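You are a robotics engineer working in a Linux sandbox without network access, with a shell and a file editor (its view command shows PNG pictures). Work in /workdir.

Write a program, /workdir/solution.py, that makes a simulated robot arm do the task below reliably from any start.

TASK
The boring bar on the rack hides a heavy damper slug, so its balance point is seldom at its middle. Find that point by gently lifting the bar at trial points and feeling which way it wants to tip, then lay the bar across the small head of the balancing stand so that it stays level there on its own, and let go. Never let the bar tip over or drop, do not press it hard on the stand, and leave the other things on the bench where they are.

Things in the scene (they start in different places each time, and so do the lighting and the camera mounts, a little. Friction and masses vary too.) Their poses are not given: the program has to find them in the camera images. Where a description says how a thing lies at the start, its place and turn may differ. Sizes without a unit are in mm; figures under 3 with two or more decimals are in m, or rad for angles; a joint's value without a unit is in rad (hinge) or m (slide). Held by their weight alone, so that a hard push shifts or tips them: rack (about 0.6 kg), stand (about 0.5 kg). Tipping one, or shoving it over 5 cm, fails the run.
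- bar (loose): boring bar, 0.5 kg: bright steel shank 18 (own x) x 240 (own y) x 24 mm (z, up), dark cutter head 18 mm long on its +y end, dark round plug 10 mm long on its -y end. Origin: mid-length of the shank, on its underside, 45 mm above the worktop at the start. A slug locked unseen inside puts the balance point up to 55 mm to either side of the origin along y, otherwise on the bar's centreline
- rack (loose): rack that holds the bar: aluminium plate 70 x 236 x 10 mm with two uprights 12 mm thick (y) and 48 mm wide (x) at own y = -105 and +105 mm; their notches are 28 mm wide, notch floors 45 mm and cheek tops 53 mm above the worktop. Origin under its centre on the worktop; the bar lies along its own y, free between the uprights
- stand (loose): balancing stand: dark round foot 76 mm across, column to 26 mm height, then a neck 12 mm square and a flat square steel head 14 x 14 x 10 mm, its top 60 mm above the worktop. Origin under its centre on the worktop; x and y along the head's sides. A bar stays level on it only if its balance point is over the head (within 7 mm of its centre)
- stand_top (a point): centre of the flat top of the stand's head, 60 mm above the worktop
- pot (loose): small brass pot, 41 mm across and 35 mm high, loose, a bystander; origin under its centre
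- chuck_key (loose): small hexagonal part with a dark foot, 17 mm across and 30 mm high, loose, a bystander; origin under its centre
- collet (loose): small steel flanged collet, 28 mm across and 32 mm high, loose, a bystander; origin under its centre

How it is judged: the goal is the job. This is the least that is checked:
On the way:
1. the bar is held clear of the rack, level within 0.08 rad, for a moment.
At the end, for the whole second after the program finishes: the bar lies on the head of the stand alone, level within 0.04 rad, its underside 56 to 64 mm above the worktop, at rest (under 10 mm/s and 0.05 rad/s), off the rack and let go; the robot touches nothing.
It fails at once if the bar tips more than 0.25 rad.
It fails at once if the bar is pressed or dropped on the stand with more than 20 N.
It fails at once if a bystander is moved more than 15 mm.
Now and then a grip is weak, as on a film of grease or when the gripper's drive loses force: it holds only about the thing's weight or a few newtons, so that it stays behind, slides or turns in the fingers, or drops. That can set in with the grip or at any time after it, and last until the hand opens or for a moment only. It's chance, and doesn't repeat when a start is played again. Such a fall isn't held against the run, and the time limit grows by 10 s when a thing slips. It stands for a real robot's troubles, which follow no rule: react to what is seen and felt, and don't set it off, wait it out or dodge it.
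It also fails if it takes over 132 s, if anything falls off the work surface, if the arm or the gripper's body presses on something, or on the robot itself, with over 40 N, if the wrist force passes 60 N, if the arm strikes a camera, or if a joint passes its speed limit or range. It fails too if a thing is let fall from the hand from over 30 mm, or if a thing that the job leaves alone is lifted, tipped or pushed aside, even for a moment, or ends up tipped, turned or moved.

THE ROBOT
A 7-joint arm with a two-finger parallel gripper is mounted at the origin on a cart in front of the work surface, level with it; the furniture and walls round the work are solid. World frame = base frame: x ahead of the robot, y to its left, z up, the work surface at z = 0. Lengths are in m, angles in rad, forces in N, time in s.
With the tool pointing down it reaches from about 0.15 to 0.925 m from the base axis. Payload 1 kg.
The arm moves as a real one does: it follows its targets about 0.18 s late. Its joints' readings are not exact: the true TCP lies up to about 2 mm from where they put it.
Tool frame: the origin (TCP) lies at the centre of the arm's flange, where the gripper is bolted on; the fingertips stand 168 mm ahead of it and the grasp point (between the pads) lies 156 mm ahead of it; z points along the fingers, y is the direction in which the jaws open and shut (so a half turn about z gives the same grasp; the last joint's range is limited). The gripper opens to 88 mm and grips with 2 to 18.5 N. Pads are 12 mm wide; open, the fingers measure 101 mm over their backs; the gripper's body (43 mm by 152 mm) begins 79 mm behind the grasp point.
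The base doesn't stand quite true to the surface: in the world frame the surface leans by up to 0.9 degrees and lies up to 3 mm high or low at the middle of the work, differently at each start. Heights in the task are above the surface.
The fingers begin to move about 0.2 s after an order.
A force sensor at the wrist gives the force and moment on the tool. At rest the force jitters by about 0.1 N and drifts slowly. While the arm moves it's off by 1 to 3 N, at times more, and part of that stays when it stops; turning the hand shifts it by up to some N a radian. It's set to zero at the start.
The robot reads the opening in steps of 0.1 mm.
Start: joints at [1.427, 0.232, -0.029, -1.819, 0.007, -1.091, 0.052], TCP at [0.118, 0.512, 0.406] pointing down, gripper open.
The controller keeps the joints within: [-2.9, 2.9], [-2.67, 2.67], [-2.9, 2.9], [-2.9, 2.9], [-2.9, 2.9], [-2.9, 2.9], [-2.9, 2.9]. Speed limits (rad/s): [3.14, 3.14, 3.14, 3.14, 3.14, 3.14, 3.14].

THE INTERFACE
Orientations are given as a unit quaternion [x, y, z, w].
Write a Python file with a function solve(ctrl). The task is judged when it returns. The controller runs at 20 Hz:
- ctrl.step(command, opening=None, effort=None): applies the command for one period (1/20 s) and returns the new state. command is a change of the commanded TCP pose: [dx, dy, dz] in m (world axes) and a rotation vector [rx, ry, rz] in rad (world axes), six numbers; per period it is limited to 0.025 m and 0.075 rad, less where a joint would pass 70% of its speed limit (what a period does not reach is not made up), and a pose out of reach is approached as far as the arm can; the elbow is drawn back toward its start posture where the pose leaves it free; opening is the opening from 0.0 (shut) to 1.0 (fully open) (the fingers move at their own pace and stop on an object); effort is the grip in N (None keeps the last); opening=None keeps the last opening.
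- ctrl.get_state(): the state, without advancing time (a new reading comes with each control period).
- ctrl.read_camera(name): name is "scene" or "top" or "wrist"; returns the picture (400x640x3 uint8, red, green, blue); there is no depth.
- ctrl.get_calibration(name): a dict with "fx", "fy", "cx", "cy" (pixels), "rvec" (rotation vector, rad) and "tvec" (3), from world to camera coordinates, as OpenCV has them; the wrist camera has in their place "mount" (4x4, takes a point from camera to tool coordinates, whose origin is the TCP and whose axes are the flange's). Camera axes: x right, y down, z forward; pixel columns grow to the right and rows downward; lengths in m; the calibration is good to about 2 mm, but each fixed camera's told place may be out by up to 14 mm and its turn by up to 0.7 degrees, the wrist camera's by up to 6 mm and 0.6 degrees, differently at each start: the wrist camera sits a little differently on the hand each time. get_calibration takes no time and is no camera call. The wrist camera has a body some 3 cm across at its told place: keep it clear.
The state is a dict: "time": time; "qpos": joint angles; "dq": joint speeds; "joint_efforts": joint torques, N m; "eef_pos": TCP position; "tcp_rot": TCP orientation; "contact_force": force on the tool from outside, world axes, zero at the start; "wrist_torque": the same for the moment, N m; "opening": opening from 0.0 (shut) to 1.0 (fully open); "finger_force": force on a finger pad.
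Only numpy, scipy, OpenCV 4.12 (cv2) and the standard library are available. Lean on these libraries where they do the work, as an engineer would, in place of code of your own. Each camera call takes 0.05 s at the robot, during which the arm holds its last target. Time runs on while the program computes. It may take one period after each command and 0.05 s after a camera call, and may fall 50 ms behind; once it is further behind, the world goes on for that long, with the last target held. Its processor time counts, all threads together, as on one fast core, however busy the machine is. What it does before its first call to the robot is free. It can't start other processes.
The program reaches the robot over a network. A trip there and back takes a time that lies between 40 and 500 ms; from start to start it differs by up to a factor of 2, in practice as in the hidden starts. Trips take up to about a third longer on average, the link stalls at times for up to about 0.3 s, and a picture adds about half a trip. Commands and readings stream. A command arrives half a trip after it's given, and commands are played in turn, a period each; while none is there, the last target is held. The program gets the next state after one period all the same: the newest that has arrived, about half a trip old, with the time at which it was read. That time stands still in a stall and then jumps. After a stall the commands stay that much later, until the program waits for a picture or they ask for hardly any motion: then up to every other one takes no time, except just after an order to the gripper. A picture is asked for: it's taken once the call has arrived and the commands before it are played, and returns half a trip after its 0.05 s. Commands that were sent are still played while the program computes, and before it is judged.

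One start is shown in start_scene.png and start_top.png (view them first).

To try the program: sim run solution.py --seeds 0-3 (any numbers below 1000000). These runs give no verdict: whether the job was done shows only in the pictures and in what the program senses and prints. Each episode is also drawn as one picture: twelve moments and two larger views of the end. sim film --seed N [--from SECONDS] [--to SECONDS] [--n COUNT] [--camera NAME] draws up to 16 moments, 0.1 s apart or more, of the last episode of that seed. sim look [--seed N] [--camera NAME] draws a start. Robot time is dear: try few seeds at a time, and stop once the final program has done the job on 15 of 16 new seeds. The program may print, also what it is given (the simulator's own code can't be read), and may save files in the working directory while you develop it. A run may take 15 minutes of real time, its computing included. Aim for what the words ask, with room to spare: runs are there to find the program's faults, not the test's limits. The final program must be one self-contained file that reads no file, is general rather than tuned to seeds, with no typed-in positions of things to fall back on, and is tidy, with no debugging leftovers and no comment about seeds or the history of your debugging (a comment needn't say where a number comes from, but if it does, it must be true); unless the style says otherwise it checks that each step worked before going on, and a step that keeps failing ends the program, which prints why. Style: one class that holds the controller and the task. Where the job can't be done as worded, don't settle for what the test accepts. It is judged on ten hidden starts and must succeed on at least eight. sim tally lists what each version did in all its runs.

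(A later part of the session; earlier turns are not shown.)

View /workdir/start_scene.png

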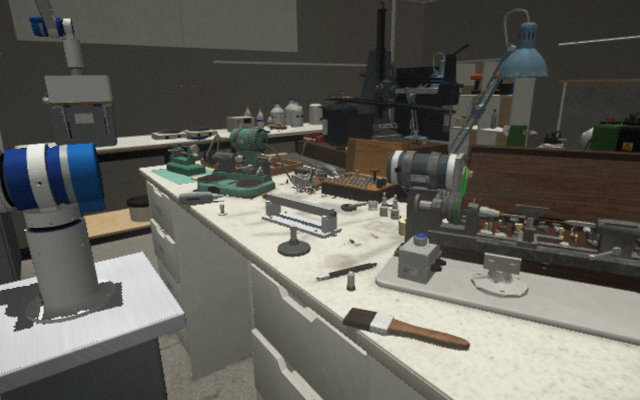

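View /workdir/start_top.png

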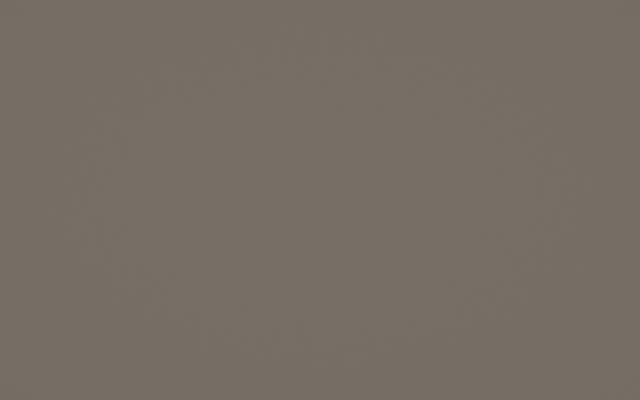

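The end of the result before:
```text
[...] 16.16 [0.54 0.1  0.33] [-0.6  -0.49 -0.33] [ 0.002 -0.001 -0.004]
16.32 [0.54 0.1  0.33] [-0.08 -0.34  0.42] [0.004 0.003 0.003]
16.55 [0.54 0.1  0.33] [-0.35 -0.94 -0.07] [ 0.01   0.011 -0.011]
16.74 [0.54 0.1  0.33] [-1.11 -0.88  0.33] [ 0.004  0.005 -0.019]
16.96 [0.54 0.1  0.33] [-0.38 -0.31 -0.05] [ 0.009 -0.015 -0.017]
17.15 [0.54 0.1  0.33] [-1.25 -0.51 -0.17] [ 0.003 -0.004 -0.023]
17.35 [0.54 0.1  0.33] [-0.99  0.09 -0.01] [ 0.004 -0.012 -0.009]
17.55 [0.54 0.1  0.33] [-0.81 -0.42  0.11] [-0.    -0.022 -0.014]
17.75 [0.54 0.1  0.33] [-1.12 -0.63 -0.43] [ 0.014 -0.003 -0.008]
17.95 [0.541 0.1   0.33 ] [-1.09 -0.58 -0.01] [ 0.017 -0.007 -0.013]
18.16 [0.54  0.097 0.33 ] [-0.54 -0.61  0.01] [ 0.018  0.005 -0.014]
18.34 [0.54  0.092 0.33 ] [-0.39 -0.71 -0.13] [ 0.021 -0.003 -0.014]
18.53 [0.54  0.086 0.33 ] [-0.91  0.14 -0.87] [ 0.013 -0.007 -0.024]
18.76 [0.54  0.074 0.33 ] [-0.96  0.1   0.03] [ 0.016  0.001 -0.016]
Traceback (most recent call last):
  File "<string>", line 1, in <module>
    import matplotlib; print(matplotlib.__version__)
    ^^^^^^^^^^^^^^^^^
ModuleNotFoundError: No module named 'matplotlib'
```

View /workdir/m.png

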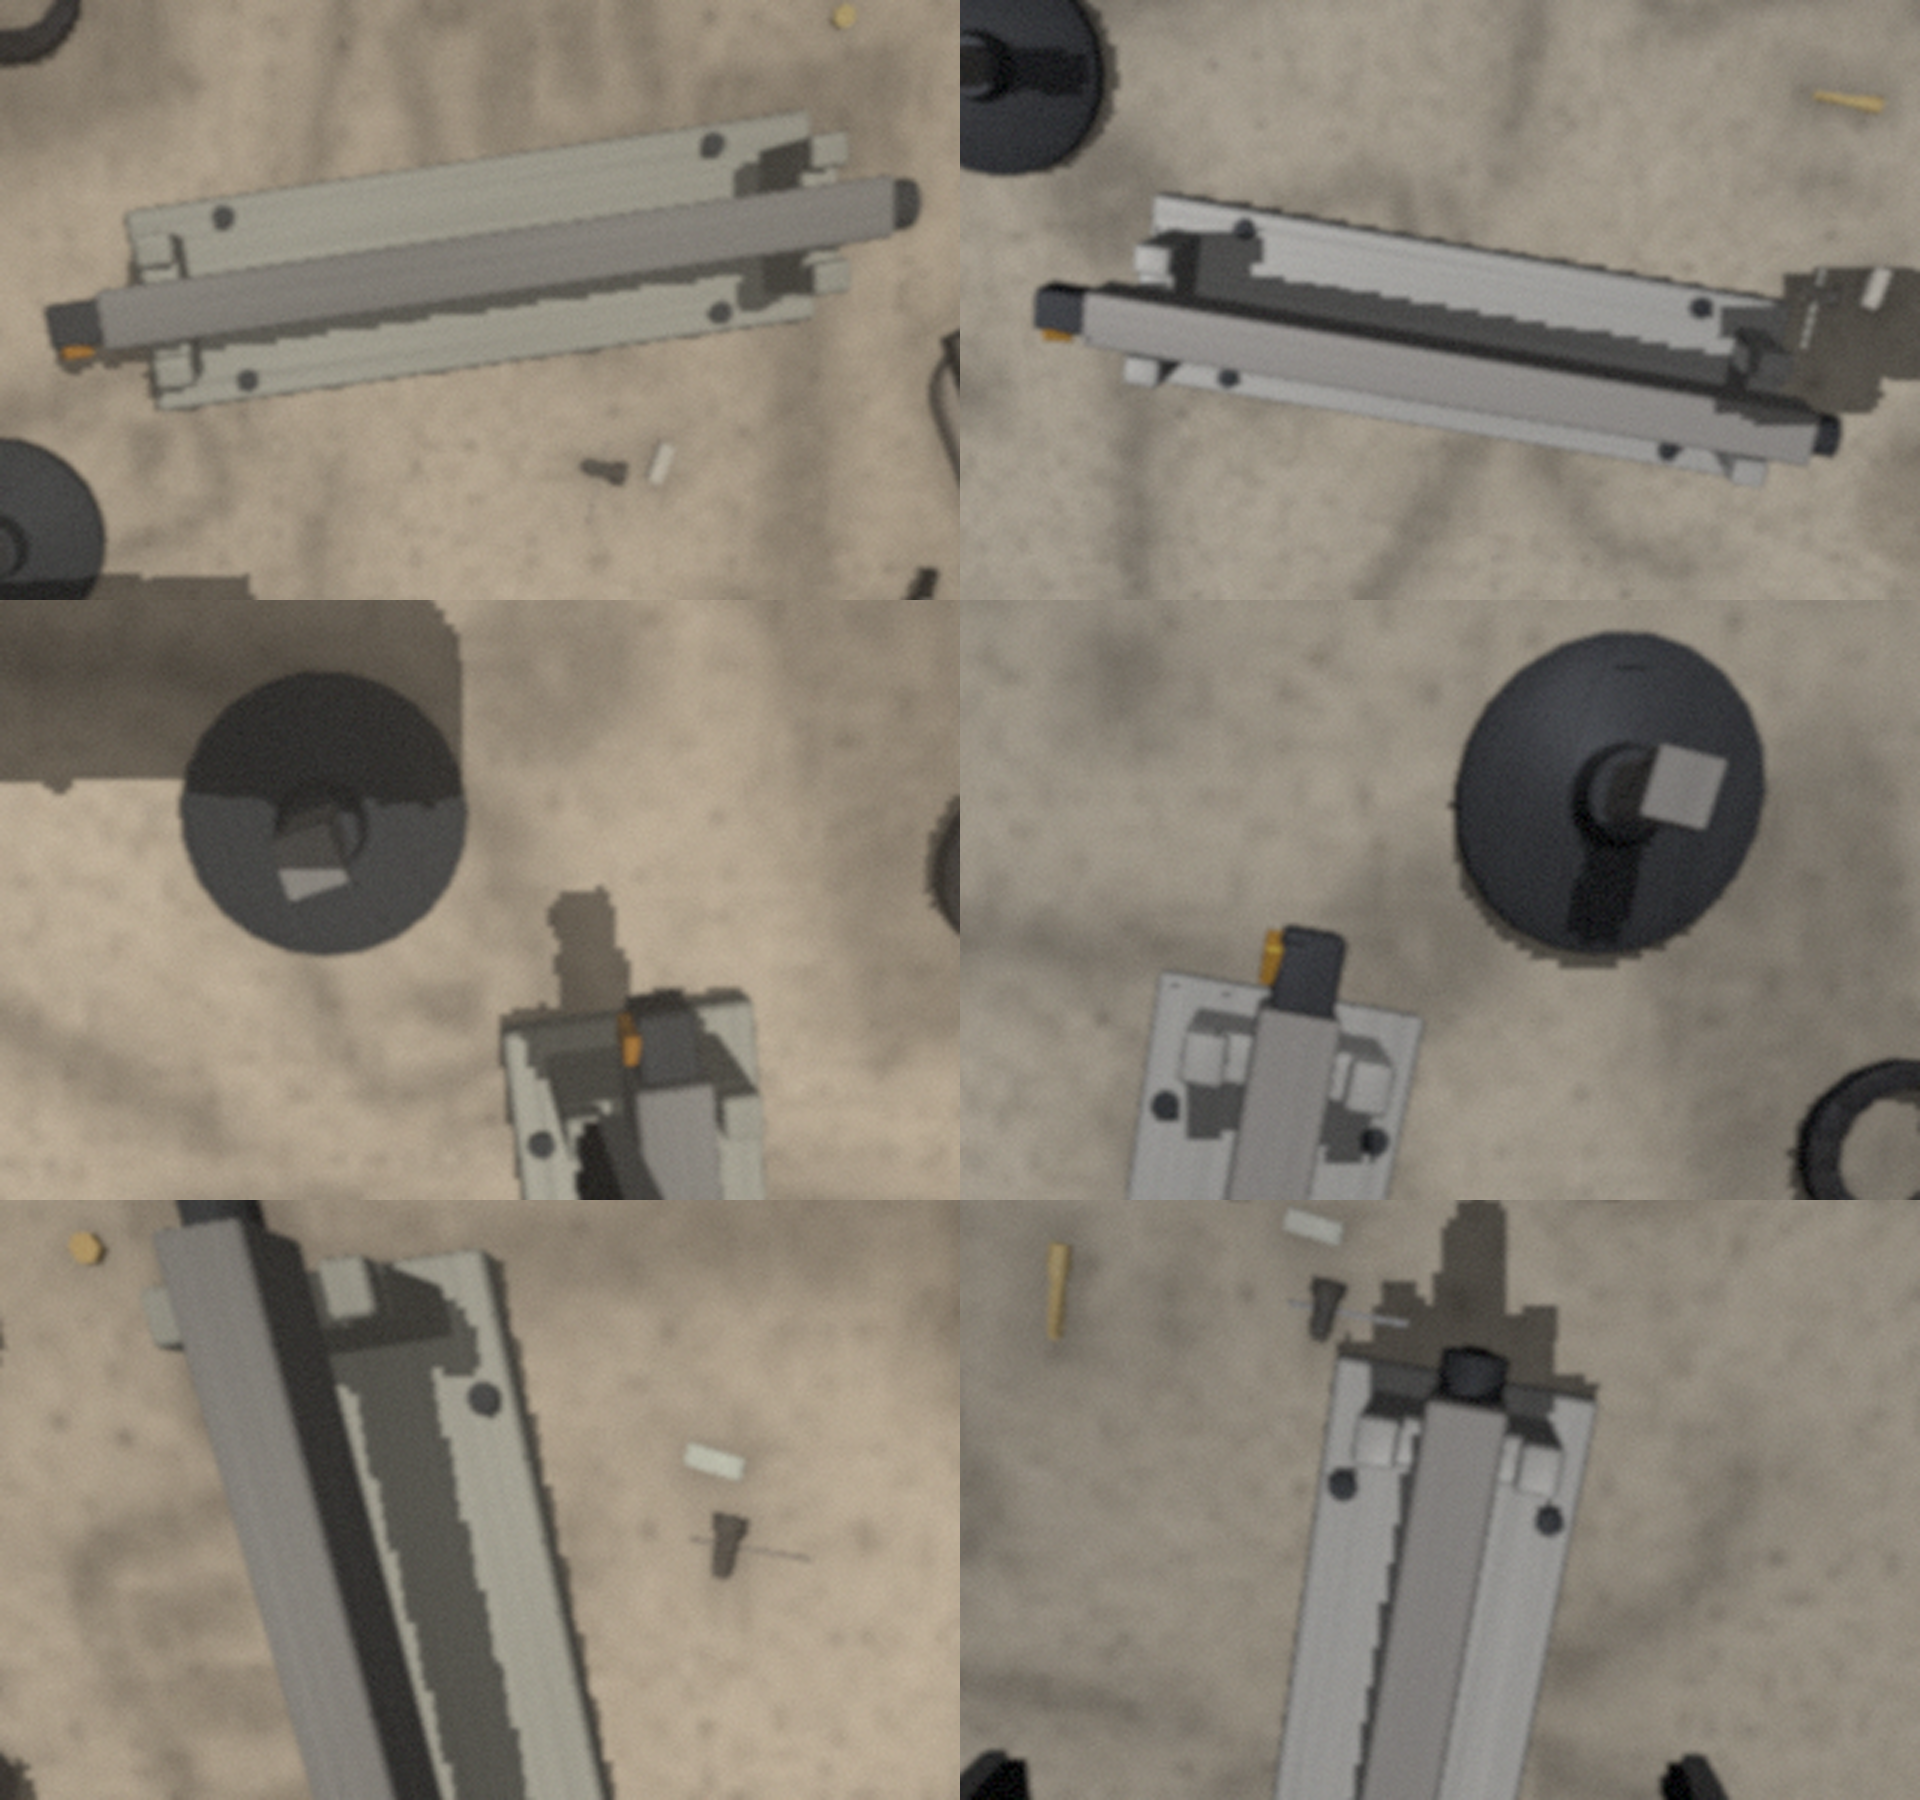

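```bash
cd /workdir; cat > cal0.py <<'E'
import cv2,numpy as np,pickle,sys,time,itertools
from scipy.spatial.transform import Rotation as Rot
from scipy.optimize import least_squares
def T(R,p):
    M=np.eye(4);M[:3,:3]=R.as_matrix();M[:3,3]=p;return M
for name in sys.argv[1:]:
    D=pickle.load(open(f'd/{name}.pkl','rb'));c=D['cal']['wrist']
    K=np.array([[c['fx'],0,c['cx']],[0,c['fy'],c['cy']],[0,0,1]])
    V=[(p[1],T(Rot.from_quat(p[2]['tcp_rot']),p[2]['eef_pos'])) for p in D['pics'] if p[0]=='wrist']
    G=np.array([[.001,0,-.22],[0,.001,-.35],[0,0,1]])
    def H(i,x):
        cam=V[i][1]@c['mount']@T(Rot.from_rotvec(x[3:6]),x[:3])
        if len(x)>9:
            e=x[9+6*i:15+6*i]; cam=V[i][1]@T(Rot.from_rotvec(e[3:]),e[:3])@c['mount']@T(Rot.from_rotvec(x[3:6]),x[:3])
        S=T(Rot.from_rotvec([x[6],x[7],0]),[.55,.05,x[8]])
        return K@(np.linalg.inv(cam)@S)[:3][:,[0,1,3]]
    pt=lambda p,h:cv2.perspectiveTransform(p[None].astype(float),h)[0]
    x=np.zeros(9)
    for it,rad in enumerate((20,4)):
        t0=time.time()
        W=[];M=[]
        for i in range(len(V)):
            g=np.log(cv2.cvtColor(V[i][0],cv2.COLOR_RGB2GRAY).astype(np.float32)+8)
            w=cv2.warpPerspective(g,H(i,x)@G,(480,700),flags=cv2.INTER_LINEAR|cv2.WARP_INVERSE_MAP,borderValue=np.nan)
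            M.append(np.isfinite(w)); w=np.nan_to_num(w)
            W.append(np.tanh((cv2.GaussianBlur(w,(0,0),1)-cv2.GaussianBlur(w,(0,0),4))/.03))
        obs=[];h=16
        for i,j in itertools.combinations(range(len(V)),2):
            a=[];b=[]
            for v in range(40,660,24):
                for u in range(40,440,24):
                    if not(M[i][v-h:v+h+1,u-h:u+h+1].all() and M[j][v-h:v+h+1,u-h:u+h+1].all()):continue
                    r=cv2.matchTemplate(W[j][v-h-rad:v+h+rad+1,u-h-rad:u+h+rad+1],W[i][v-h:v+h+1,u-h:u+h+1],cv2.TM_CCOEFF_NORMED)
                    _,m,_,(p,q)=cv2.minMaxLoc(r)
                    if m<.7 or min(p,q)==0 or max(p,q)==2*rad:continue
                    f=lambda a,b,c:.5*(a-c)/(a-2*b+c)
                    a.append((u,v));b.append((u+p-rad+f(*r[q,p-1:p+2]),v+q-rad+f(*r[q-1:q+2,p])))
            if a:obs.append((i,j,pt(np.array(a),H(i,x)@G),pt(np.array(b),H(j,x)@G)))
        def res(x,pr=True):
            Hi=[np.linalg.inv(H(i,x)) for i in range(len(V))]
            r=[((pt(a,Hi[i])-pt(b,Hi[j]))/.0005).ravel() for i,j,a,b in obs]
            sig=np.r_[[.003]*3,[.006]*3,.01,.01,.002,np.tile([.0001]*3+[.0002]*3,len(V))][:len(x)]
            return np.concatenate(r+[x/sig]) if pr else r
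        t1=time.time()
        x=least_squares(res,x,loss='soft_l1',x_scale=.003).x
        x=least_squares(res,x,loss='cauchy',x_scale=.003).x
        print(name,(x*1000).round(1),[(i,j,len(a),round(float(np.median(abs(r))*.5),2)) for (i,j,a,b),r in zip(obs,res(x,0))],t1-t0,time.time()-t1)
    y=least_squares(res,np.r_[x,np.zeros(6*len(V))],loss='cauchy',x_scale=.003).x
    print((y[:9]*1000).round(1),[round(float(np.median(abs(r))*.5),2) for r in res(y,0)]);print((y[9:].reshape(-1,6)*1000).round(1))
    cv2.imwrite('m.png',np.hstack(W[:4])*127+128)
E
python3 cal0.py a0 a1
```

View /workdir/m.png

```text
a0 [ 4.5 -3.3  1.1  3.  -2.9 12.8 -1.7 12.3  0.4] [(0, 1, 160, 0.11), (0, 2, 89, 0.12), (0, 3, 64, 0.11), (0, 4, 140, 0.18), (1, 2, 159, 0.13), (1, 3, 98, 0.14), (1, 4, 161, 0.12), (2, 3, 53, 0.15), (2, 4, 96, 0.2), (3, 4, 134, 0.25)] 0.24538397789001465 0.05869436264038086
a0 [ 4.5 -3.2  1.1  3.  -3.  13.1 -1.8 12.2  0.5] [(0, 1, 152, 0.1), (0, 2, 88, 0.11), (0, 3, 60, 0.1), (0, 4, 129, 0.14), (1, 2, 149, 0.1), (1, 3, 92, 0.14), (1, 4, 160, 0.13), (2, 3, 53, 0.14), (2, 4, 90, 0.21), (3, 4, 109, 0.21)] 0.6281507015228271 0.027881383895874023
[ 3.9 -3.3  0.9  3.  -1.7  9.9 -1.5 12.2  0.6] [0.08, 0.1, 0.11, 0.1, 0.07, 0.1, 0.11, 0.12, 0.15, 0.08]
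[[ 0.   0.   0.  -0.1 -0.  -0. ]
 [-0.  -0.   0.  -0.   0.1  0. ]
 [ 0.  -0.  -0.1  0.  -0.   0. ]
 [ 0.   0.   0.  -0.   0.   0.1]
 [-0.  -0.  -0.   0.4 -0.  -0.1]]
a1 [-0.2 -5.5 -1.1 -0.1 -7.2  2.9  9.8 -2.8 -0.4] [(0, 1, 134, 0.11), (0, 2, 78, 0.11), (0, 3, 103, 0.14), (0, 4, 176, 0.13), (1, 2, 162, 0.12), (1, 3, 92, 0.16), (1, 4, 162, 0.13), (2, 3, 51, 0.17), (2, 4, 96, 0.15), (3, 4, 174, 0.18)] 0.23453879356384277 0.048528194427490234
a1 [-0.1 -5.3 -1.1 -0.  -7.5  3.4  9.6 -2.9 -0.3] [(0, 1, 128, 0.09), (0, 2, 79, 0.1), (0, 3, 94, 0.11), (0, 4, 160, 0.11), (1, 2, 157, 0.1), (1, 3, 88, 0.13), (1, 4, 148, 0.1), (2, 3, 48, 0.14), (2, 4, 95, 0.14), (3, 4, 173, 0.15)] 0.6473746299743652 0.03216290473937988
[-0.5 -5.3 -1.1  0.3 -6.6  2.3  9.6 -2.9 -0.3] [0.08, 0.09, 0.1, 0.09, 0.09, 0.09, 0.1, 0.1, 0.13, 0.1]
[[ 0.   0.   0.  -0.  -0.   0. ]
 [-0.  -0.  -0.   0.   0.1  0. ]
 [ 0.   0.  -0.1 -0.  -0.   0. ]
 [ 0.   0.1  0.  -0.1  0.1  0. ]
 [-0.  -0.1  0.   0.1 -0.  -0.1]]
[ WARN:0@1.614] global loadsave.cpp:1063 imwrite_ Unsupported depth image for selected encoder is fallbacked to CV_8U.
```

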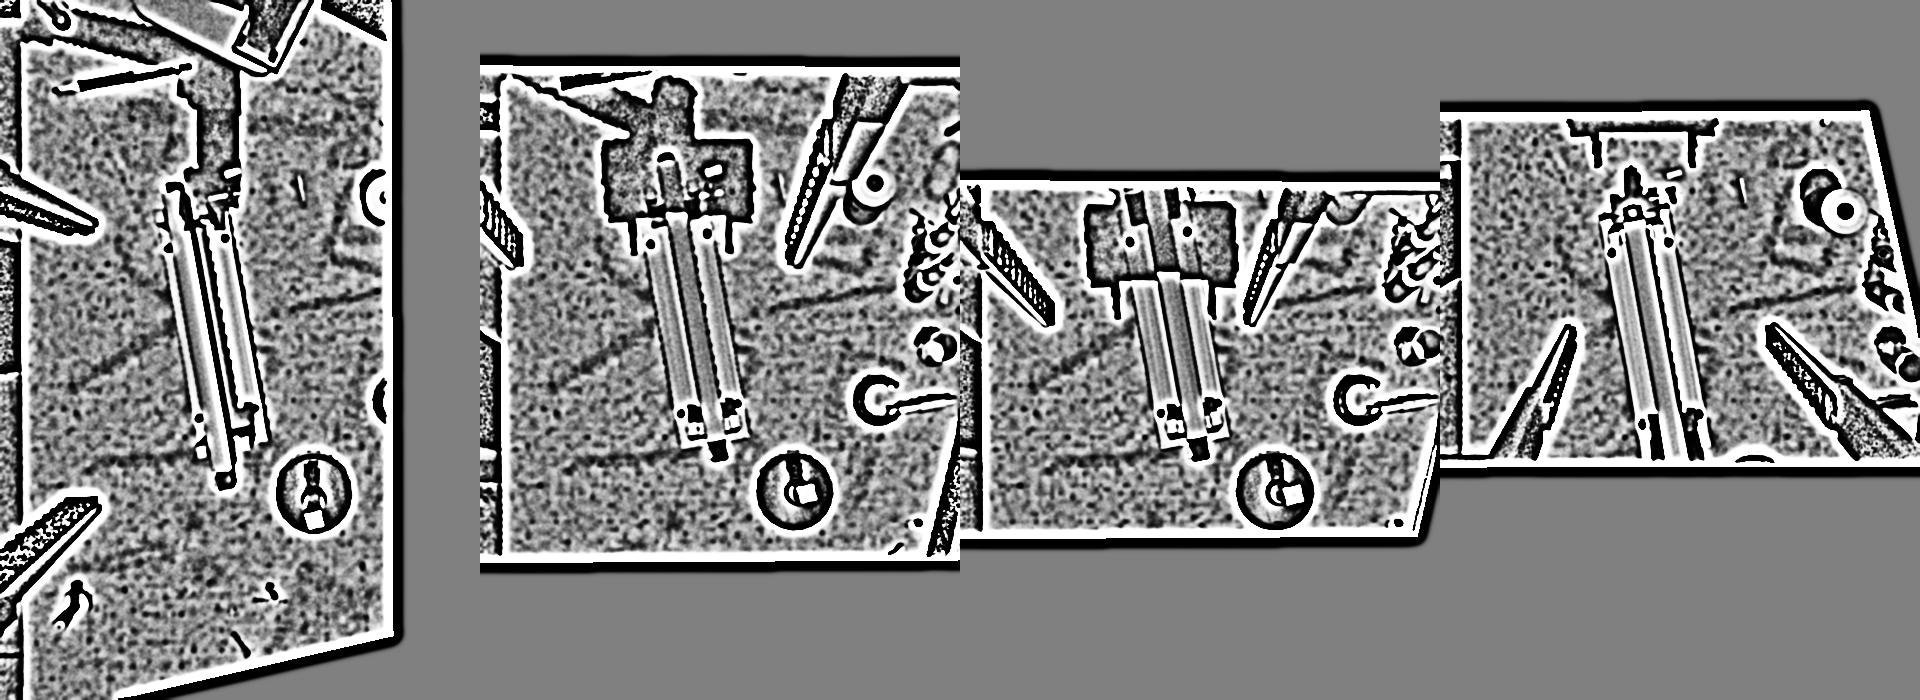

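```bash
cd /workdir; cat > solution.py <<'E'
"""Find the balance point of a boring bar by feel and lay the bar on the balancing stand.

All planning is done in the bench frame, whose plane z = 0 is the worktop. That frame and
the wrist camera's mount are calibrated from the worktop's texture.
"""
import itertools

import cv2
import numpy as np
from scipy.optimize import least_squares, minimize
from scipy.spatial.transform import Rotation

RATE = 20
UP = np.array([0.0, 0.0, 1.0])

# Hand
GRASP_REACH = 0.156
MAX_OPENING = 0.088
FULL_GRIP = 18.5

# Things
BAR_HALF, BAR_WIDTH, BAR_HEIGHT = 0.120, 0.018, 0.024
RACK_FLOOR = 0.045
STAND_TOP = 0.060

# Part of the bench that is searched, and the (x, y, z, heading) of the TCP for the survey
REGION = np.array([[0.33, -0.30], [0.80, 0.40]])
SURVEY = [(0.54, -0.01, 0.46, -np.pi / 2), (0.58, 0.06, 0.48, 0.0), (0.54, 0.15, 0.46, np.pi / 2)]


def frame(rotvec, position):
    """4x4 transform from a rotation vector and a translation."""
    matrix = np.eye(4)
    matrix[:3, :3] = Rotation.from_rotvec(rotvec).as_matrix()
    matrix[:3, 3] = position
    return matrix


def attitude(heading, pitch=0.0):
    """Rotation of a thing whose x axis has this heading and dips by this pitch."""
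    return Rotation.from_euler("ZY", [heading, pitch])


def edge(start, end, count, normal, weight, signed=True):
    """Outline points as rows (x, y, z, nx, ny, weight, signed); the normal points to the bright side."""
    rest = np.tile([*normal, weight / count, signed], (count, 1))
    return np.hstack([np.linspace(start, end, count), rest])


def bar_outline(width):
    """Top face of the shank and its dark ends; x points to the cutter head."""
    parts = []
    for s in (-1, 1):
        parts += [edge((-0.115, s * width / 2, 0), (0.115, s * width / 2, 0), 24, (0, s), 0.22, False),
                  edge((s * BAR_HALF, -0.005, 0), (s * BAR_HALF, 0.005, 0), 5, (-s, 0), 0.16),
                  edge((0.124, s * 0.008, -0.003), (0.134, s * 0.008, -0.003), 4, (0, s), 0.04)]
    parts += [edge((0.138, -0.005, -0.003), (0.138, 0.005, -0.003), 4, (1, 0), 0.08),
              edge((-0.130, -0.004, -0.005), (-0.130, 0.004, -0.005), 4, (-1, 0), 0.08)]
    return np.vstack(parts)


def foot_outline():
    """Rim of the stand's dark foot."""
    angles = np.linspace(0, 2 * np.pi, 60, endpoint=False)
    return np.array([(0.038 * c, 0.038 * s, 0, c, s, 1 / 60, 1) for c, s in zip(np.cos(angles), np.sin(angles))])


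def head_outline():
    """Top of the stand's bright square head."""
    return np.vstack([edge((0.007 * c + 0.005 * s, 0.007 * s - 0.005 * c, 0),
                           (0.007 * c - 0.005 * s, 0.007 * s + 0.005 * c, 0), 8, (-c, -s), 0.25)
                      for c, s in ((1, 0), (0, 1), (-1, 0), (0, -1))])


class BarBalancer:
    def __init__(self, ctrl):
        self.ctrl = ctrl
        camera = ctrl.get_calibration("wrist")
        self.intrinsics = np.array([[camera["fx"], 0, camera["cx"]], [0, camera["fy"], camera["cy"]], [0, 0, 1]])
        self.told_mount = np.array(camera["mount"])
        self.mount = self.told_mount
        self.bench = np.eye(4)
        self.corrections = np.zeros(9)
        self.state = ctrl.get_state()
        self.target_pos = np.array(self.state["eef_pos"])
        self.target_rot = Rotation.from_quat(self.state["tcp_rot"])

    # ---------------------------------------------------------------- vision

    @staticmethod
    def make_view(picture, state):
        """A view is the log brightness of a picture and the TCP's pose in the world."""
        grey = cv2.cvtColor(picture, cv2.COLOR_RGB2GRAY).astype(np.float32)
        return np.log(grey + 8), frame(Rotation.from_quat(state["tcp_rot"]).as_rotvec(), state["eef_pos"])

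    def projection(self, view):
        """3x4 matrix from the bench frame to the view's pixels."""
        return self.intrinsics @ (np.linalg.inv(view[1] @ self.mount) @ self.bench)[:3]

    def rectify(self, view, height, cell):
        """The view resampled on a level grid over REGION (NaN where unseen), and the grid-to-pixel map."""
        grid = np.array([[cell, 0, REGION[0, 0]], [0, cell, REGION[0, 1]], [0, 0, height], [0, 0, 1]])
        homography = self.projection(view) @ grid
        size = tuple(int(n) for n in (REGION[1] - REGION[0]) / cell)
        flags = cv2.INTER_LINEAR | cv2.WARP_INVERSE_MAP
        return cv2.warpPerspective(view[0], homography, size, flags=flags, borderValue=np.nan), homography

    def match_worktop(self, views, reach):
        """Pixel pairs (i, j, in view i, in view j) showing the same patch of worktop, sought within reach mm."""
        maps = []
        for view in views:
            flat, homography = self.rectify(view, 0.0, 0.001)
            filled = np.nan_to_num(flat)
            texture = np.tanh((cv2.GaussianBlur(filled, (0, 0), 1) - cv2.GaussianBlur(filled, (0, 0), 4)) / 0.03)
            seen = cv2.erode(np.isfinite(flat).astype(np.uint8), np.ones((41, 41), np.uint8))
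            maps.append((texture, seen, homography))
        half, wide = 16, 16 + reach
        rows, columns = maps[0][0].shape
        matches = []
        for i, j in itertools.combinations(range(len(views)), 2):
            pairs = []
            for v, u in itertools.product(range(wide, rows - wide, 26), range(wide, columns - wide, 26)):
                if not (maps[i][1][v, u] and maps[j][1][v, u]):
                    continue
                fit = cv2.matchTemplate(maps[j][0][v - wide:v + wide + 1, u - wide:u + wide + 1],
                                        maps[i][0][v - half:v + half + 1, u - half:u + half + 1],
                                        cv2.TM_CCOEFF_NORMED)
                _, best, _, (p, q) = cv2.minMaxLoc(fit)
                if best > 0.65 and 0 < p < 2 * reach and 0 < q < 2 * reach:
                    du, dv = ((a - c) / (2 * (a - 2 * b + c) - 1e-9)
                              for a, b, c in (fit[q, p - 1:p + 2], fit[q - 1:q + 2, p]))
                    pairs.append([(u, v), (u + p - reach + du, v + q - reach + dv)])
            if pairs:
                pairs = np.array(pairs, float)
                matches.append((i, j, cv2.perspectiveTransform(pairs[:, :1], maps[i][2]),
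                                cv2.perspectiveTransform(pairs[:, 1:], maps[j][2])))
        return matches

    def set_corrections(self, values):
        """Camera mount shift (3) and turn (3), worktop lean (2) and height (1)."""
        self.corrections = values
        self.mount = self.told_mount @ frame(values[3:6], values[:3])
        middle = np.append(REGION.mean(axis=0), 0)
        self.bench = frame([*values[6:8], 0], middle + values[8] * UP) @ frame([0, 0, 0], -middle)

    def calibrate(self, views, reach):
        """Fit the camera mount and the bench frame so that the views agree on the worktop."""
        matches = self.match_worktop(views, reach)
        spread = np.array([0.003] * 3 + [0.006] * 3 + [0.01, 0.01, 0.002])

        def residuals(values):
            self.set_corrections(values)
            back = [np.linalg.inv(self.projection(view)[:, [0, 1, 3]]) for view in views]
            gaps = [(cv2.perspectiveTransform(a, back[i]) - cv2.perspectiveTransform(b, back[j])).ravel() / 0.0005
                    for i, j, a, b in matches]
            return np.concatenate([values / spread, *gaps])

        values = self.corrections
        for loss in ("soft_l1", "cauchy"):
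            values = least_squares(residuals, values, loss=loss, x_scale=spread).x
        agreeing = np.count_nonzero(np.abs(residuals(values)[9:]).reshape(-1, 2).max(axis=1) < 1.5)
        if agreeing < 40:
            raise RuntimeError("the views do not agree on the worktop, so the camera cannot be calibrated")
        return agreeing

    def search(self, outline, views, height, headings):
        """Best level pose (x, y, z, heading, pitch) of an outline anywhere in REGION at this height."""
        cell, pad = 0.002, 72
        slope, twice = 0, 0
        for view in views:
            flat = cv2.GaussianBlur(self.rectify(view, height, cell)[0], (0, 0), 0.7)
            gradient = np.nan_to_num(cv2.Sobel(flat, -1, 1, 0) + 1j * cv2.Sobel(flat, -1, 0, 1)) / 4
            gradient /= np.hypot(np.abs(gradient), 0.1)
            slope = slope + np.pad(gradient, pad)
            twice = twice + np.pad(gradient ** 2, pad)
        rows, columns = flat.shape
        best, pose = -np.inf, None
        for heading in headings:
            turn = np.exp(1j * heading)
            score, fields = np.zeros((rows, columns), np.float32), {}
            for x, y, _, nx, ny, weight, signed in outline:
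                if (nx, ny, signed) not in fields:
                    back = np.complex64(np.conj(turn * complex(nx, ny)))
                    fields[nx, ny, signed] = (slope * back if signed else twice * back ** 2).real.copy()
                at = turn * complex(x, y) / cell
                u, v = pad + round(at.real), pad + round(at.imag)
                score += np.float32(weight) * fields[nx, ny, signed][v:v + rows, u:u + columns]
            _, peak, _, where = cv2.minMaxLoc(score)
            if peak > best:
                best, pose = peak, np.array([*(REGION[0] + cell * np.array(where)), height, heading, 0.0])
        return pose

    def contrast(self, outline, pose, images, cameras, gap):
        """Step in log brightness across each outline point in each image; NaN where out of frame."""
        normals = np.pad(outline[:, 3:5], ((0, 0), (0, 1)))
        points = np.vstack([outline[:, :3] + gap * normals, outline[:, :3] - gap * normals])
        points = attitude(*pose[3:]).apply(points) + pose[:3]
        steps = []
        for image, camera in zip(images, cameras):
            pixels = cv2.perspectiveTransform(points[None], camera).astype(np.float32)
            bright, dark = cv2.remap(image, pixels, None, cv2.INTER_LINEAR, borderValue=np.nan).reshape(2, -1)
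            steps.append(np.where(outline[:, 6], bright - dark, np.abs(bright - dark)))
        return np.array(steps)

    def refine(self, outline, views, pose, free):
        """Fit the free entries of the pose to the views. Returns it and its quality, from 0 to 1."""
        images, cameras = [view[0] for view in views], [self.projection(view) for view in views]
        size = np.ptp(outline[:, 0]) / 2
        moves = np.diag([1, 1, 1, 1 / size, 1 / size])[list(free)]

        def cost(shift, start, gap):
            steps = self.contrast(outline, start + gap * shift @ moves, images, cameras, gap)
            return -np.nansum(np.arcsinh(steps / 0.1) * outline[:, 5])

        simplex = np.vstack([np.zeros(len(free)), np.eye(len(free))])
        for gap in (0.002, 0.001, 0.0006):
            options = {"initial_simplex": simplex, "xatol": 0.05, "fatol": 0.01}
            pose = pose + gap * minimize(cost, simplex[0], (pose, gap), "Nelder-Mead", options=options).x @ moves
        steps = self.contrast(outline, pose, images, cameras, 0.0012)
        weights = np.isfinite(steps) * outline[:, 5]
        return pose, np.nansum(np.tanh(steps / 0.1) * weights) / max(weights.sum(), 1.0)
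E
cat > t1.py <<'E'
import pickle,sys,time
from solution import *
class C:
    def __init__(s,D): s.D=D
    def get_calibration(s,n): return s.D['cal'][n]
    def get_state(s): return s.D['log'][0]
def draw(b,im,view,ol,pose,sc):
    P=attitude(*pose[3:]).apply(ol[:,:3])+pose[:3]
    for p in cv2.perspectiveTransform(P[None],b.projection(view))[0]: cv2.circle(im,tuple(int(round(a)) for a in (p+.5)*sc-.5),1,(0,0,255),-1)
def load(name):
    D=pickle.load(open(f'd/{name}.pkl','rb')); b=BarBalancer(C(D))
    P=[p for p in D['pics'] if p[0]=='wrist']; V=[b.make_view(p[1],p[2]) for p in P]
    return D,b,P,V
if __name__=='__main__':
  out=[]
  for name in sys.argv[1:]:
    D,b,P,V=load(name)
    S=[V[0],V[1],V[4]]
    t=time.time();print(b.calibrate(S,22),(b.corrections*1000).round(1),time.time()-t)
    t=time.time();bar=b.search(bar_outline(.018),S,.069,np.radians(np.arange(0,360,2)));print(bar,time.time()-t)
    st=b.search(foot_outline(),S,.004,[0]);print(st)
    print(b.calibrate(V,4),(b.corrections*1000).round(1))
    t=time.time();bar,q=b.refine(bar_outline(.018),V,bar,(0,1,3));print(bar,q,time.time()-t,b.refine(bar_outline(.018),V,bar,range(5)))
    st,q=b.refine(foot_outline(),V,st,(0,1));print(st,q,b.refine(foot_outline(),V,st,(0,1,2)))
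    h,q=max((b.refine(head_outline(),V,np.array([*st[:2],.06,a,0]),(0,1,3)) for a in (0,.5,1)),key=lambda r:r[1]);print(h,q,b.refine(head_outline(),V,h,(0,1,2,3)))
    for v in V: print((b.refine(head_outline(),[v],h,(0,1))[0]-h)[:2].round(4),(b.refine(foot_outline(),[v],st,(0,1))[0]-h)[:2].round(4),(b.refine(bar_outline(.018),[v],bar,(0,1,3))[0]-bar).round(4))
    row=[]
    for k in (0,2):
        im=cv2.resize(P[k][1][:260,100:580,::-1],None,fx=2,fy=2,interpolation=cv2.INTER_CUBIC)
        im=cv2.resize(P[k][1][...,::-1],None,fx=2,fy=2,interpolation=cv2.INTER_CUBIC)
        for ol,p in ((bar_outline(.018),bar),(foot_outline(),st),(head_outline(),h)): draw(b,im,V[k],ol,p,2)
        row.append(im[:600,150:1110])
    out.append(np.hstack(row))
  cv2.imwrite('m.png',np.vstack(out))
E
python3 t1.py a0 a1
```

View /workdir/m.png

```text
336 [ 4.3 -3.2  1.1  2.7 -2.5 13.9 -1.7 12.5  0.6] 0.145097017288208
[ 0.634      -0.052       0.069       1.71042267  0.        ] 0.8849971294403076
[0.538 0.118 0.004 0.    0.   ]
796 [ 4.5 -3.2  0.9  3.  -2.9 13.1 -1.3 12.4  0.4]
[ 0.63334857 -0.05176871  0.069       1.6968872   0.        ] 0.8074508521061516 0.017815351486206055 (array([ 6.33896481e-01, -5.19963463e-02,  6.74178704e-02,  1.69779863e+00,
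        1.07482342e-03]), np.float64(0.8620871412908394))
[0.537193   0.11808044 0.004      0.         0.        ] 0.9542987960918495 (array([0.53727843, 0.1180249 , 0.00446461, 0.        , 0.        ]), np.float64(0.9679559325613081))
[0.53740654 0.11803982 0.06       0.32713055 0.        ] 0.779111238065525 (array([0.53714566, 0.11791007, 0.0581755 , 0.33768949, 0.        ]), np.float64(0.8005258999665651))
[ 0.0001 -0.    ] [-0.0002  0.0004] [ 0.0008 -0.0002  0.      0.0004  0.    ]
[0.     0.0002] [-0.0001 -0.    ] [0.0006 0.0004 0.     0.003  0.    ]
[-0.      0.0001] [-0.0001 -0.0001] [ 0.      0.0004  0.     -0.0019  0.    ]
[0. 0.] [ 0.     -0.0001] [-0.0002 -0.0001  0.      0.0009  0.    ]
[-0.0002 -0.0013] [-0.0001  0.0002] [-0.0003 -0.0004  0.      0.0016  0.    ]
341 [-0.5 -5.2 -0.9  0.2 -6.7  4.5  9.9 -2.9 -0.2] 0.1012418270111084
[0.544     0.028     0.069     1.3962634 0.       ] 0.8354291915893555
[0.644 0.19  0.004 0.    0.   ]
894 [-0.2 -5.5 -1.2 -0.1 -7.3  3.3 10.1 -2.9 -0.3]
[0.54418593 0.02833349 0.069      1.39101985 0.        ] 0.9084959388063286 0.015567779541015625 (array([ 5.44031322e-01,  2.81627874e-02,  6.67342879e-02,  1.39000506e+00,
       -4.04689889e-04]), np.float64(0.9266781507941106))
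[0.64344055 0.1913355  0.004      0.         0.        ] 0.9797324836401365 (array([0.64355811, 0.19140432, 0.00359469, 0.        , 0.        ]), np.float64(0.9743130898817253))
[ 0.64329594  0.19150009  0.06       -0.22062659  0.        ] 0.7664793622680008 (array([ 0.64343992,  0.19164052,  0.0592643 , -0.22203777,  0.        ]), np.float64(0.7726805557613261))
[ 0.0001 -0.0001] [ 0. -0.] [0.001  0.0001 0.     0.0006 0.    ]
[-0.0001 -0.    ] [ 0.0002 -0.0003] [0.0001 0.0005 0.     0.0002 0.    ]
[-0.0002  0.0002] [ 0.0003 -0.0001] [0.     0.0006 0.     0.001  0.    ]
[0. 0.] [-0.0014 -0.0018] [-0.0002 -0.0006  0.     -0.0004  0.    ]
[ 0.0006 -0.0015] [ 0.0001 -0.0001] [-0.0005 -0.0004  0.      0.0055  0.    ]
```

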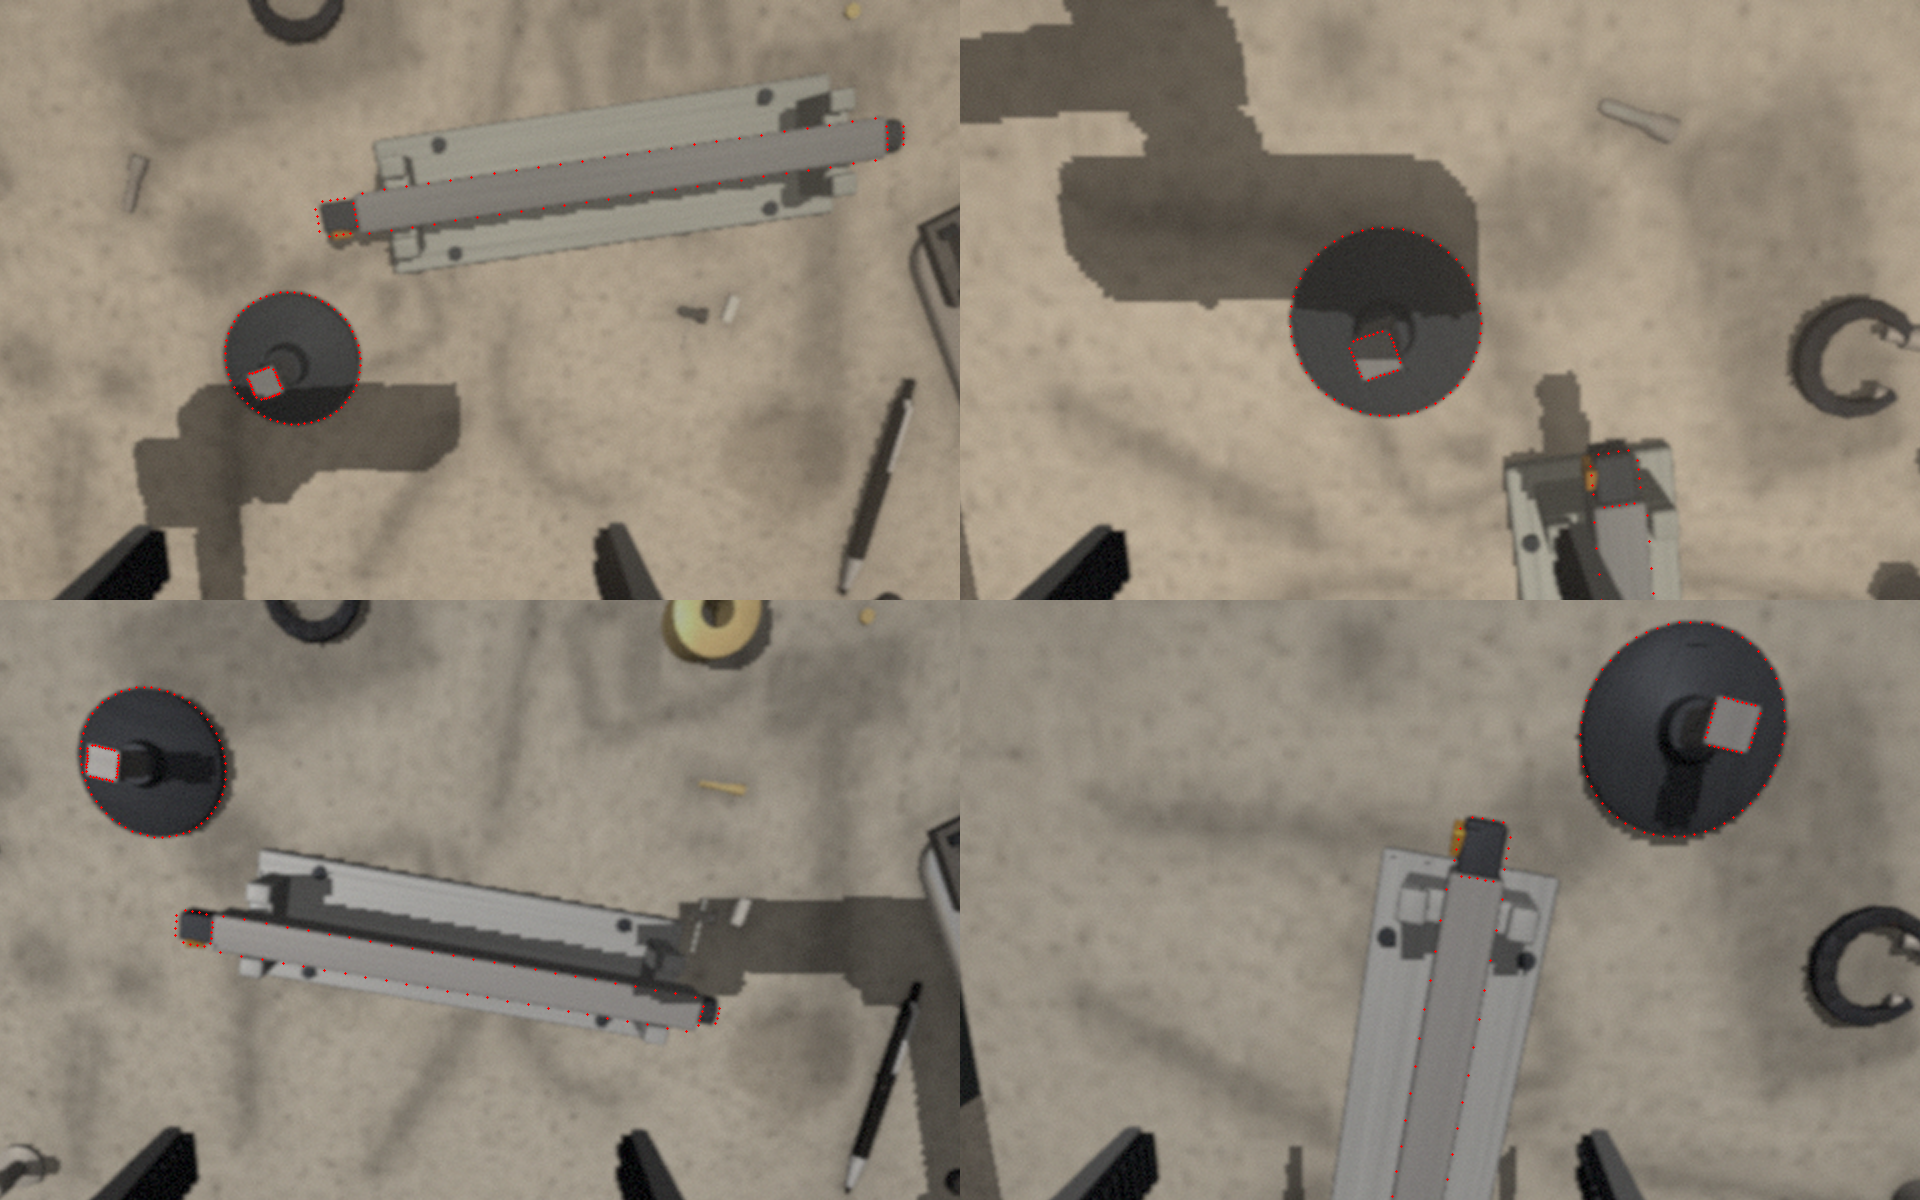

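```bash
cd /workdir; cp solution.py vis.py; cat > motion.txt <<'E'

    # ---------------------------------------------------------------- motion

    def step(self, command=(0,) * 6, **grip):
        self.state = self.ctrl.step(np.array(command, float), **grip)

    def move(self, point, rotation, speed=0.3, turn_rate=1.2):
        """Bring the grasp point to a bench point on a smooth line; rotation is the hand's attitude()."""
        goal_rot = Rotation.from_matrix(self.bench[:3, :3]) * rotation * Rotation.from_rotvec([np.pi, 0, 0])
        goal_pos = (self.bench @ np.append(point, 1))[:3] - goal_rot.apply(GRASP_REACH * UP)
        shift, turn = goal_pos - self.target_pos, (goal_rot * self.target_rot.inv()).as_rotvec()
        distance = np.linalg.norm(shift)
        seconds = max(np.pi / 2 * max(distance / speed, np.linalg.norm(turn) / turn_rate), 2.5 * np.sqrt(distance))
        for share in np.diff(-np.cos(np.linspace(0, np.pi, int(seconds * RATE) + 2)) / 2):
            self.step(share * np.append(shift, turn))
        self.target_pos, self.target_rot = goal_pos, goal_rot
E
cat vis.py motion.txt > p2.py; cat >> p2.py <<'E'
import pickle,os
class Dev(BarBalancer):
    log=[];pics=[];tag=''
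    def step(s,*a,**k):
        super().step(*a,**k); s.log.append(dict(s.state,tag=s.tag,cmd=s.target_pos))
    def wait(s,t,**k):
        for i in range(round(t*20)): s.step(**k)
    def look(s):
        s.wait(.5); im=s.ctrl.read_camera('wrist'); s.step(); s.pics.append(('wrist',im,s.state,s.tag)); return s.make_view(im,s.state)
    def feel(s,t=1):
        s.wait(t); L=s.log[-round(t*20):]; R=Rotation.from_matrix(s.bench[:3,:3])*s.A
        return np.concatenate([R.inv().apply(np.mean([l[k] for l in L],0)) for k in('contact_force','wrist_torque')])
def solve(ctrl):
    np.set_printoptions(precision=4,suppress=True,linewidth=200)
    b=Dev(ctrl)
    try:
        V=[]
        for x,y,z,h in SURVEY:
            b.move([x,y,z-.156],attitude(h)); V.append(b.look())
        print(b.calibrate(V,22),b.corrections*1000)
        bar=b.search(bar_outline(.018),V,.067,np.radians(np.arange(0,360,2)));st=b.search(foot_outline(),V,.004,[0])
        bar,q=b.refine(bar_outline(.018),V,bar,(0,1,3));st,q2=b.refine(foot_outline(),V,st,(0,1));print(bar,q,st,q2,b.state['time'])
        h=(bar[3]+.9)%np.pi-.9;A=b.A=attitude(h);ax=A.apply([1,0,0])
        b.move([*st[:2],.13],A);V.append(b.look())
        b.move(np.r_[bar[:2],.2]+A.apply([-.02,.019,0]),A);V.append(b.look())
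        print(b.calibrate(V,4),b.corrections*1000)
        bar,q=b.refine(bar_outline(.018),V,bar,(0,1,3));st,q2=b.refine(foot_outline(),V,st,(0,1));print(bar,q,st,q2,b.state['time'])
        g=0;b.step(opening=.42)
        P=lambda z:np.r_[bar[:2],z]+g*ax
        b.move(P(.10),A);b.move(P(.062),A,.08)
        for k in range(3):
            b.tag=f'pre{k}';b.wait(.8);t0=b.feel();b.tag=f'close{k}';b.wait(1.5,opening=0,effort=18.5);t1=b.feel(.6);print('closed',t1-t0,b.state['opening']*88,b.state['finger_force']);b.look()
            for z in (.066,.070):
                b.tag=f'lift{k}';b.move(P(z),A,.01);b.wait(.8);w=b.feel()-t0;print(g,z,w,w[4]/-w[2],b.state['time'])
            b.look()
            if k==2:break
            b.tag=f'down{k}';b.move(P(.062),A,.012);b.wait(.8);print('down',b.feel(.5)-t0);b.wait(1,opening=.42);print('open',b.feel()-t0)
            g=np.clip(g+w[4]/-w[2],-.06,.06);b.move(P(.062),A,.05)
        b.tag='carry';b.move(P(.088),A,.05);b.move([*st[:2],.088],A,.12);b.move([*st[:2],.082],A,.05);b.wait(.8);w=b.feel()-t0;print('over',w);b.look()
        b.tag='touch';z=.082
        while z>.072:
            z-=.0005;b.move([*st[:2],z],A);b.wait(.5);u=b.feel(.3)-t0;print(round(z,4),u,(np.linalg.inv(b.bench)@np.r_[b.state['eef_pos'],1])[2]-.156)
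            if u[2]>2:break
        b.look();b.tag='rel';b.wait(1.5,opening=.42);b.look();b.move([*st[:2],.2],A,.1);b.look()
    finally:
        i=0
        while os.path.exists(f'd/b{i}.pkl'): i+=1
        pickle.dump(dict(log=b.log,pics=b.pics,cal={'wrist':ctrl.get_calibration('wrist')}),open(f'd/b{i}.pkl','wb'))
E
sim run p2.py --seeds 3-4
```

```text
seed 3: ran (96.43 s, 1.32 s of it while the program computed)
  peaks (forces smoothed over 0.04 s; joint_speed as a share of its limit): {'wrist_N': 0.35, 'joint_speed': 0.32}
  printed:
    334 [  1.906   -0.228   -0.2946   3.1986  -4.6607  27.1832   2.2607 -15.4255  -0.0883]
    [ 0.5912 -0.0621  0.067   1.546   0.    ] 0.847258633166967 [0.428  0.0134 0.004  0.     0.    ] 0.96829112900628 11.425
    416 [  0.3102   9.8089 -38.1501   2.3736  -1.4865  16.037    2.1416 -14.6972  39.2459]
    [ 0.5929 -0.0615  0.067   1.5583  0.    ] 0.8530368836614088 [0.4289 0.0123 0.004  0.     0.    ] 0.9621071611717344 17.1083
    closed [-0.0392 -0.0424  0.0767 -0.0015 -0.0021  0.002 ] 0.39845665002269637 0.0
    0 0.066 [ 0.0062 -0.0794 -0.179   0.0019 -0.0011  0.0002] -0.006390705991957365 26.5417
    0 0.07 [-0.2292  0.0672 -0.353   0.001   0.0082  0.0011] 0.0232694760561566 28.975
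    down [-0.1476 -0.0248 -0.0573 -0.0028 -0.0002  0.0022]
    open [-0.1194 -0.0025 -0.0616  0.0008  0.0014  0.    ]
    closed [-0.0593 -0.0931  0.1422  0.0005  0.0034  0.0008] 0.39845665002269637 0.0
    0.0232694760561566 0.066 [ 0.0125  0.0175 -0.0188  0.0003  0.0026  0.0025] 0.13681445145079163 42.7917
    0.0232694760561566 0.07 [ 0.0879  0.1146 -0.0431  0.002  -0.002   0.0024] -0.04578674891248564 45.2417
    down [ 0.1564 -0.1086  0.0778  0.0024 -0.0003  0.0025]
    open [ 0.078  -0.1353  0.126  -0.0034 -0.0018 -0.0005]
    closed [-0.0659  0.1206  0.1488  0.0049  0.0008 -0.0032] 0.39845665002269637 0.0
    -0.022517272856329037 0.066 [ 0.1109  0.0672 -0.1068  0.0026  0.0005 -0.0019] 0.005128136117560259 59.725
    -0.022517272856329037 0.07 [ 0.1001 -0.0709  0.2076  0.002   0.0022 -0.0024] -0.010835024971662617 62.175
    over [ 0.1149  0.0235  0.0858  0.0016 -0.     -0.0025]
    0.0815 [ 0.0313 -0.2294  0.1047 -0.0066 -0.001  -0.0088] 0.08189978686059438
    0.081 [-0.004  -0.1592  0.0916  0.0011  0.0011 -0.0024] 0.0814182982145222
    0.0805 [-0.052  -0.0095  0.1477  0.0005  0.0025 -0.0088] 0.08090243176991893
    0.08 [-0.1196 -0.0376  0.1323 -0.0021  0.0082  0.0003] 0.08040625743093363
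    0.0795 [-0.0206  0.035  -0.0384  0.0028 -0.0004 -0.0009] 0.07997749539972296
    0.079 [-0.053   0.0786  0.1994 -0.0005  0.0016 -0.0016] 0.07953033738502391
    0.0785 [-0.0533  0.1389  0.0866  0.0072  0.0015  0.0027] 0.07885919574795172
    0.078 [ 0.0432  0.057   0.131  -0.0005  0.0044 -0.0008] 0.07837270928908993
    0.0775 [-0.0425  0.1415  0.0532  0.0009  0.0014 -0.0018] 0.07789375733381049
    0.077 [-0.1283  0.1076  0.0071  0.0007  0.0028  0.0008] 0.07733837911791505
    0.0765 [ 0.1166  0.0662  0.1057  0.0018 -0.0013 -0.0041] 0.07698991986217751
    0.076 [ 0.108   0.1554  0.0942  0.0036 -0.0016 -0.0009] 0.07636023274847217
    0.0755 [ 0.027   0.2578  0.0175 -0.0022  0.0073  0.0025] 0.07589305000978078
    0.075 [-0.0554  0.1963  0.1114  0.0032  0.0015 -0.0066] 0.07535259144923787
    0.0745 [ 0.0052  0.1068  0.0329  0.0036  0.0037 -0.0001] 0.07487555019365838
    0.074 [ 0.0191  0.1818 -0.0116  0.0089 -0.0015 -0.0046] 0.07444059689482618
    0.0735 [-0.0196  0.1049  0.0623  0.0053  0.002   0.0016] 0.07386238589092317
    0.073 [ 0.0119  0.0999  0.0447  0.0023 -0.0009  0.0013] 0.07334077912800205
    0.0725 [ 0.083   0.1124  0.0744  0.0025 -0.001   0.0015] 0.0728864952514161
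    0.072 [-0.0267  0.0983 -0.0407  0.0052  0.0018 -0.0036] 0.0723542334222339
seed 4: ran (88.74 s, 1.25 s of it while the program computed)
  peaks (forces smoothed over 0.04 s; joint_speed as a share of its limit): {'wrist_N': 5.99, 'joint_speed': 0.32}
  printed:
    179 [ 2.7727  0.9021 -2.7497  4.1025 -8.2817 29.2297 -4.6813  5.3108 -0.8728]
    [0.4216 0.0373 0.067  1.5134 0.    ] 0.8056864571847836 [ 0.6349 -0.0394  0.004   0.      0.    ] 0.8726758270783145 11.3
    351 [ 0.9105  0.9608 -1.1922  4.1317 -4.9274 17.0437 -5.5872  7.5229 -0.0377]
    [0.4226 0.0357 0.067  1.5369 0.    ] 0.8059379112458683 [ 0.6354 -0.0376  0.004   0.      0.    ] 0.9046458015404643 17.1083
    closed [ 0.1517  0.07    0.4235  0.0137 -0.0088  0.033 ] 17.930549251021336 18.362004160881042
    0 0.066 [-0.0644  0.0059 -5.2346 -0.0008  0.1562  0.0009] 0.029834035909211604 26.6
    0 0.07 [-0.2378 -0.0031 -5.2274 -0.0001  0.1612 -0.0003] 0.030845846805827432 29.0583
    down [-0.6104  0.0298 -3.6909 -0.003   0.0647 -0.0144]
    open [-0.1554  0.0388 -0.177   0.0034  0.0067 -0.0004]
    closed [ 0.0432  1.1312  1.2096  0.2093 -0.0144  0.0661] 17.930549251021336 18.426333367824554
    0.030845846805827432 0.066 [-0.2236 -0.0154 -4.9231 -0.0024  0.0065  0.0024] 0.0013111678041355461 42.9417
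    0.030845846805827432 0.07 [ 0.0718 -0.0763 -5.2081 -0.0032 -0.0077  0.0021] -0.0014800831763358484 45.4167
    down [ 0.0666 -0.0859 -4.8945 -0.0002  0.0024  0.001 ]
    open [-0.0168 -0.149   0.2201 -0.0055  0.003   0.0023]
    closed [-0.1124 -0.2556 -0.1257 -0.0385  0.0074  0.0646] 17.797730367680437 18.441662192344666
    0.029365763629491583 0.066 [ 0.0564  0.0802 -5.1322  0.0058 -0.0018  0.0028] -0.00035934063293116894 58.3667
    0.029365763629491583 0.07 [ 0.117   0.0596 -5.1669  0.0052 -0.0028  0.0021] -0.0005386782906288621 60.8167
    over [-0.006   0.0163 -5.0892  0.0034 -0.0011  0.0017]
    0.0815 [-0.0348  0.0228 -5.0199  0.0045  0.0036  0.001 ] 0.08209936808532117
    0.081 [-0.015   0.037  -5.0018  0.0011  0.0042  0.003 ] 0.08176525589405309
    0.0805 [-0.2194  0.0348 -5.0597  0.0084  0.0104 -0.0058] 0.08081917408763939
    0.08 [-0.1436  0.2019 -4.9459  0.0071  0.0076  0.0038] 0.08035221130676953
    0.0795 [-0.3197  0.0135 -4.8448  0.002   0.0143  0.0009] 0.07984738612460768
    0.079 [-0.2791  0.1599 -4.8318  0.0124  0.0145 -0.003 ] 0.07932076669372531
    0.0785 [-0.1621  0.121  -4.9195  0.0113  0.0062 -0.0113] 0.07882695643022647
    0.078 [-0.134   0.0814 -4.9872  0.0014  0.0014  0.0024] 0.07834881199328969
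    0.0775 [-0.0989  0.1998 -4.9274  0.0086  0.0006 -0.0003] 0.07778814304108933
    0.077 [-0.023   0.276  -4.9301  0.0132  0.0061 -0.0021] 0.07731103882002
    0.0765 [ 0.1897  0.1475 -5.0158  0.0051 -0.0032  0.0021] 0.07687778004222362
    0.076 [ 0.2791  0.8217 -2.0235  0.1436 -0.0249  0.0028] 0.07684137675437688
    0.0755 [ 0.3773  2.3892  4.9169  0.4274 -0.0495  0.0056] 0.07676816256352031
seed 3 drawn, picture: /workdir/pics/film_5_3.png
seed 4 drawn, picture: /workdir/pics/film_5_4.png
2 run
```

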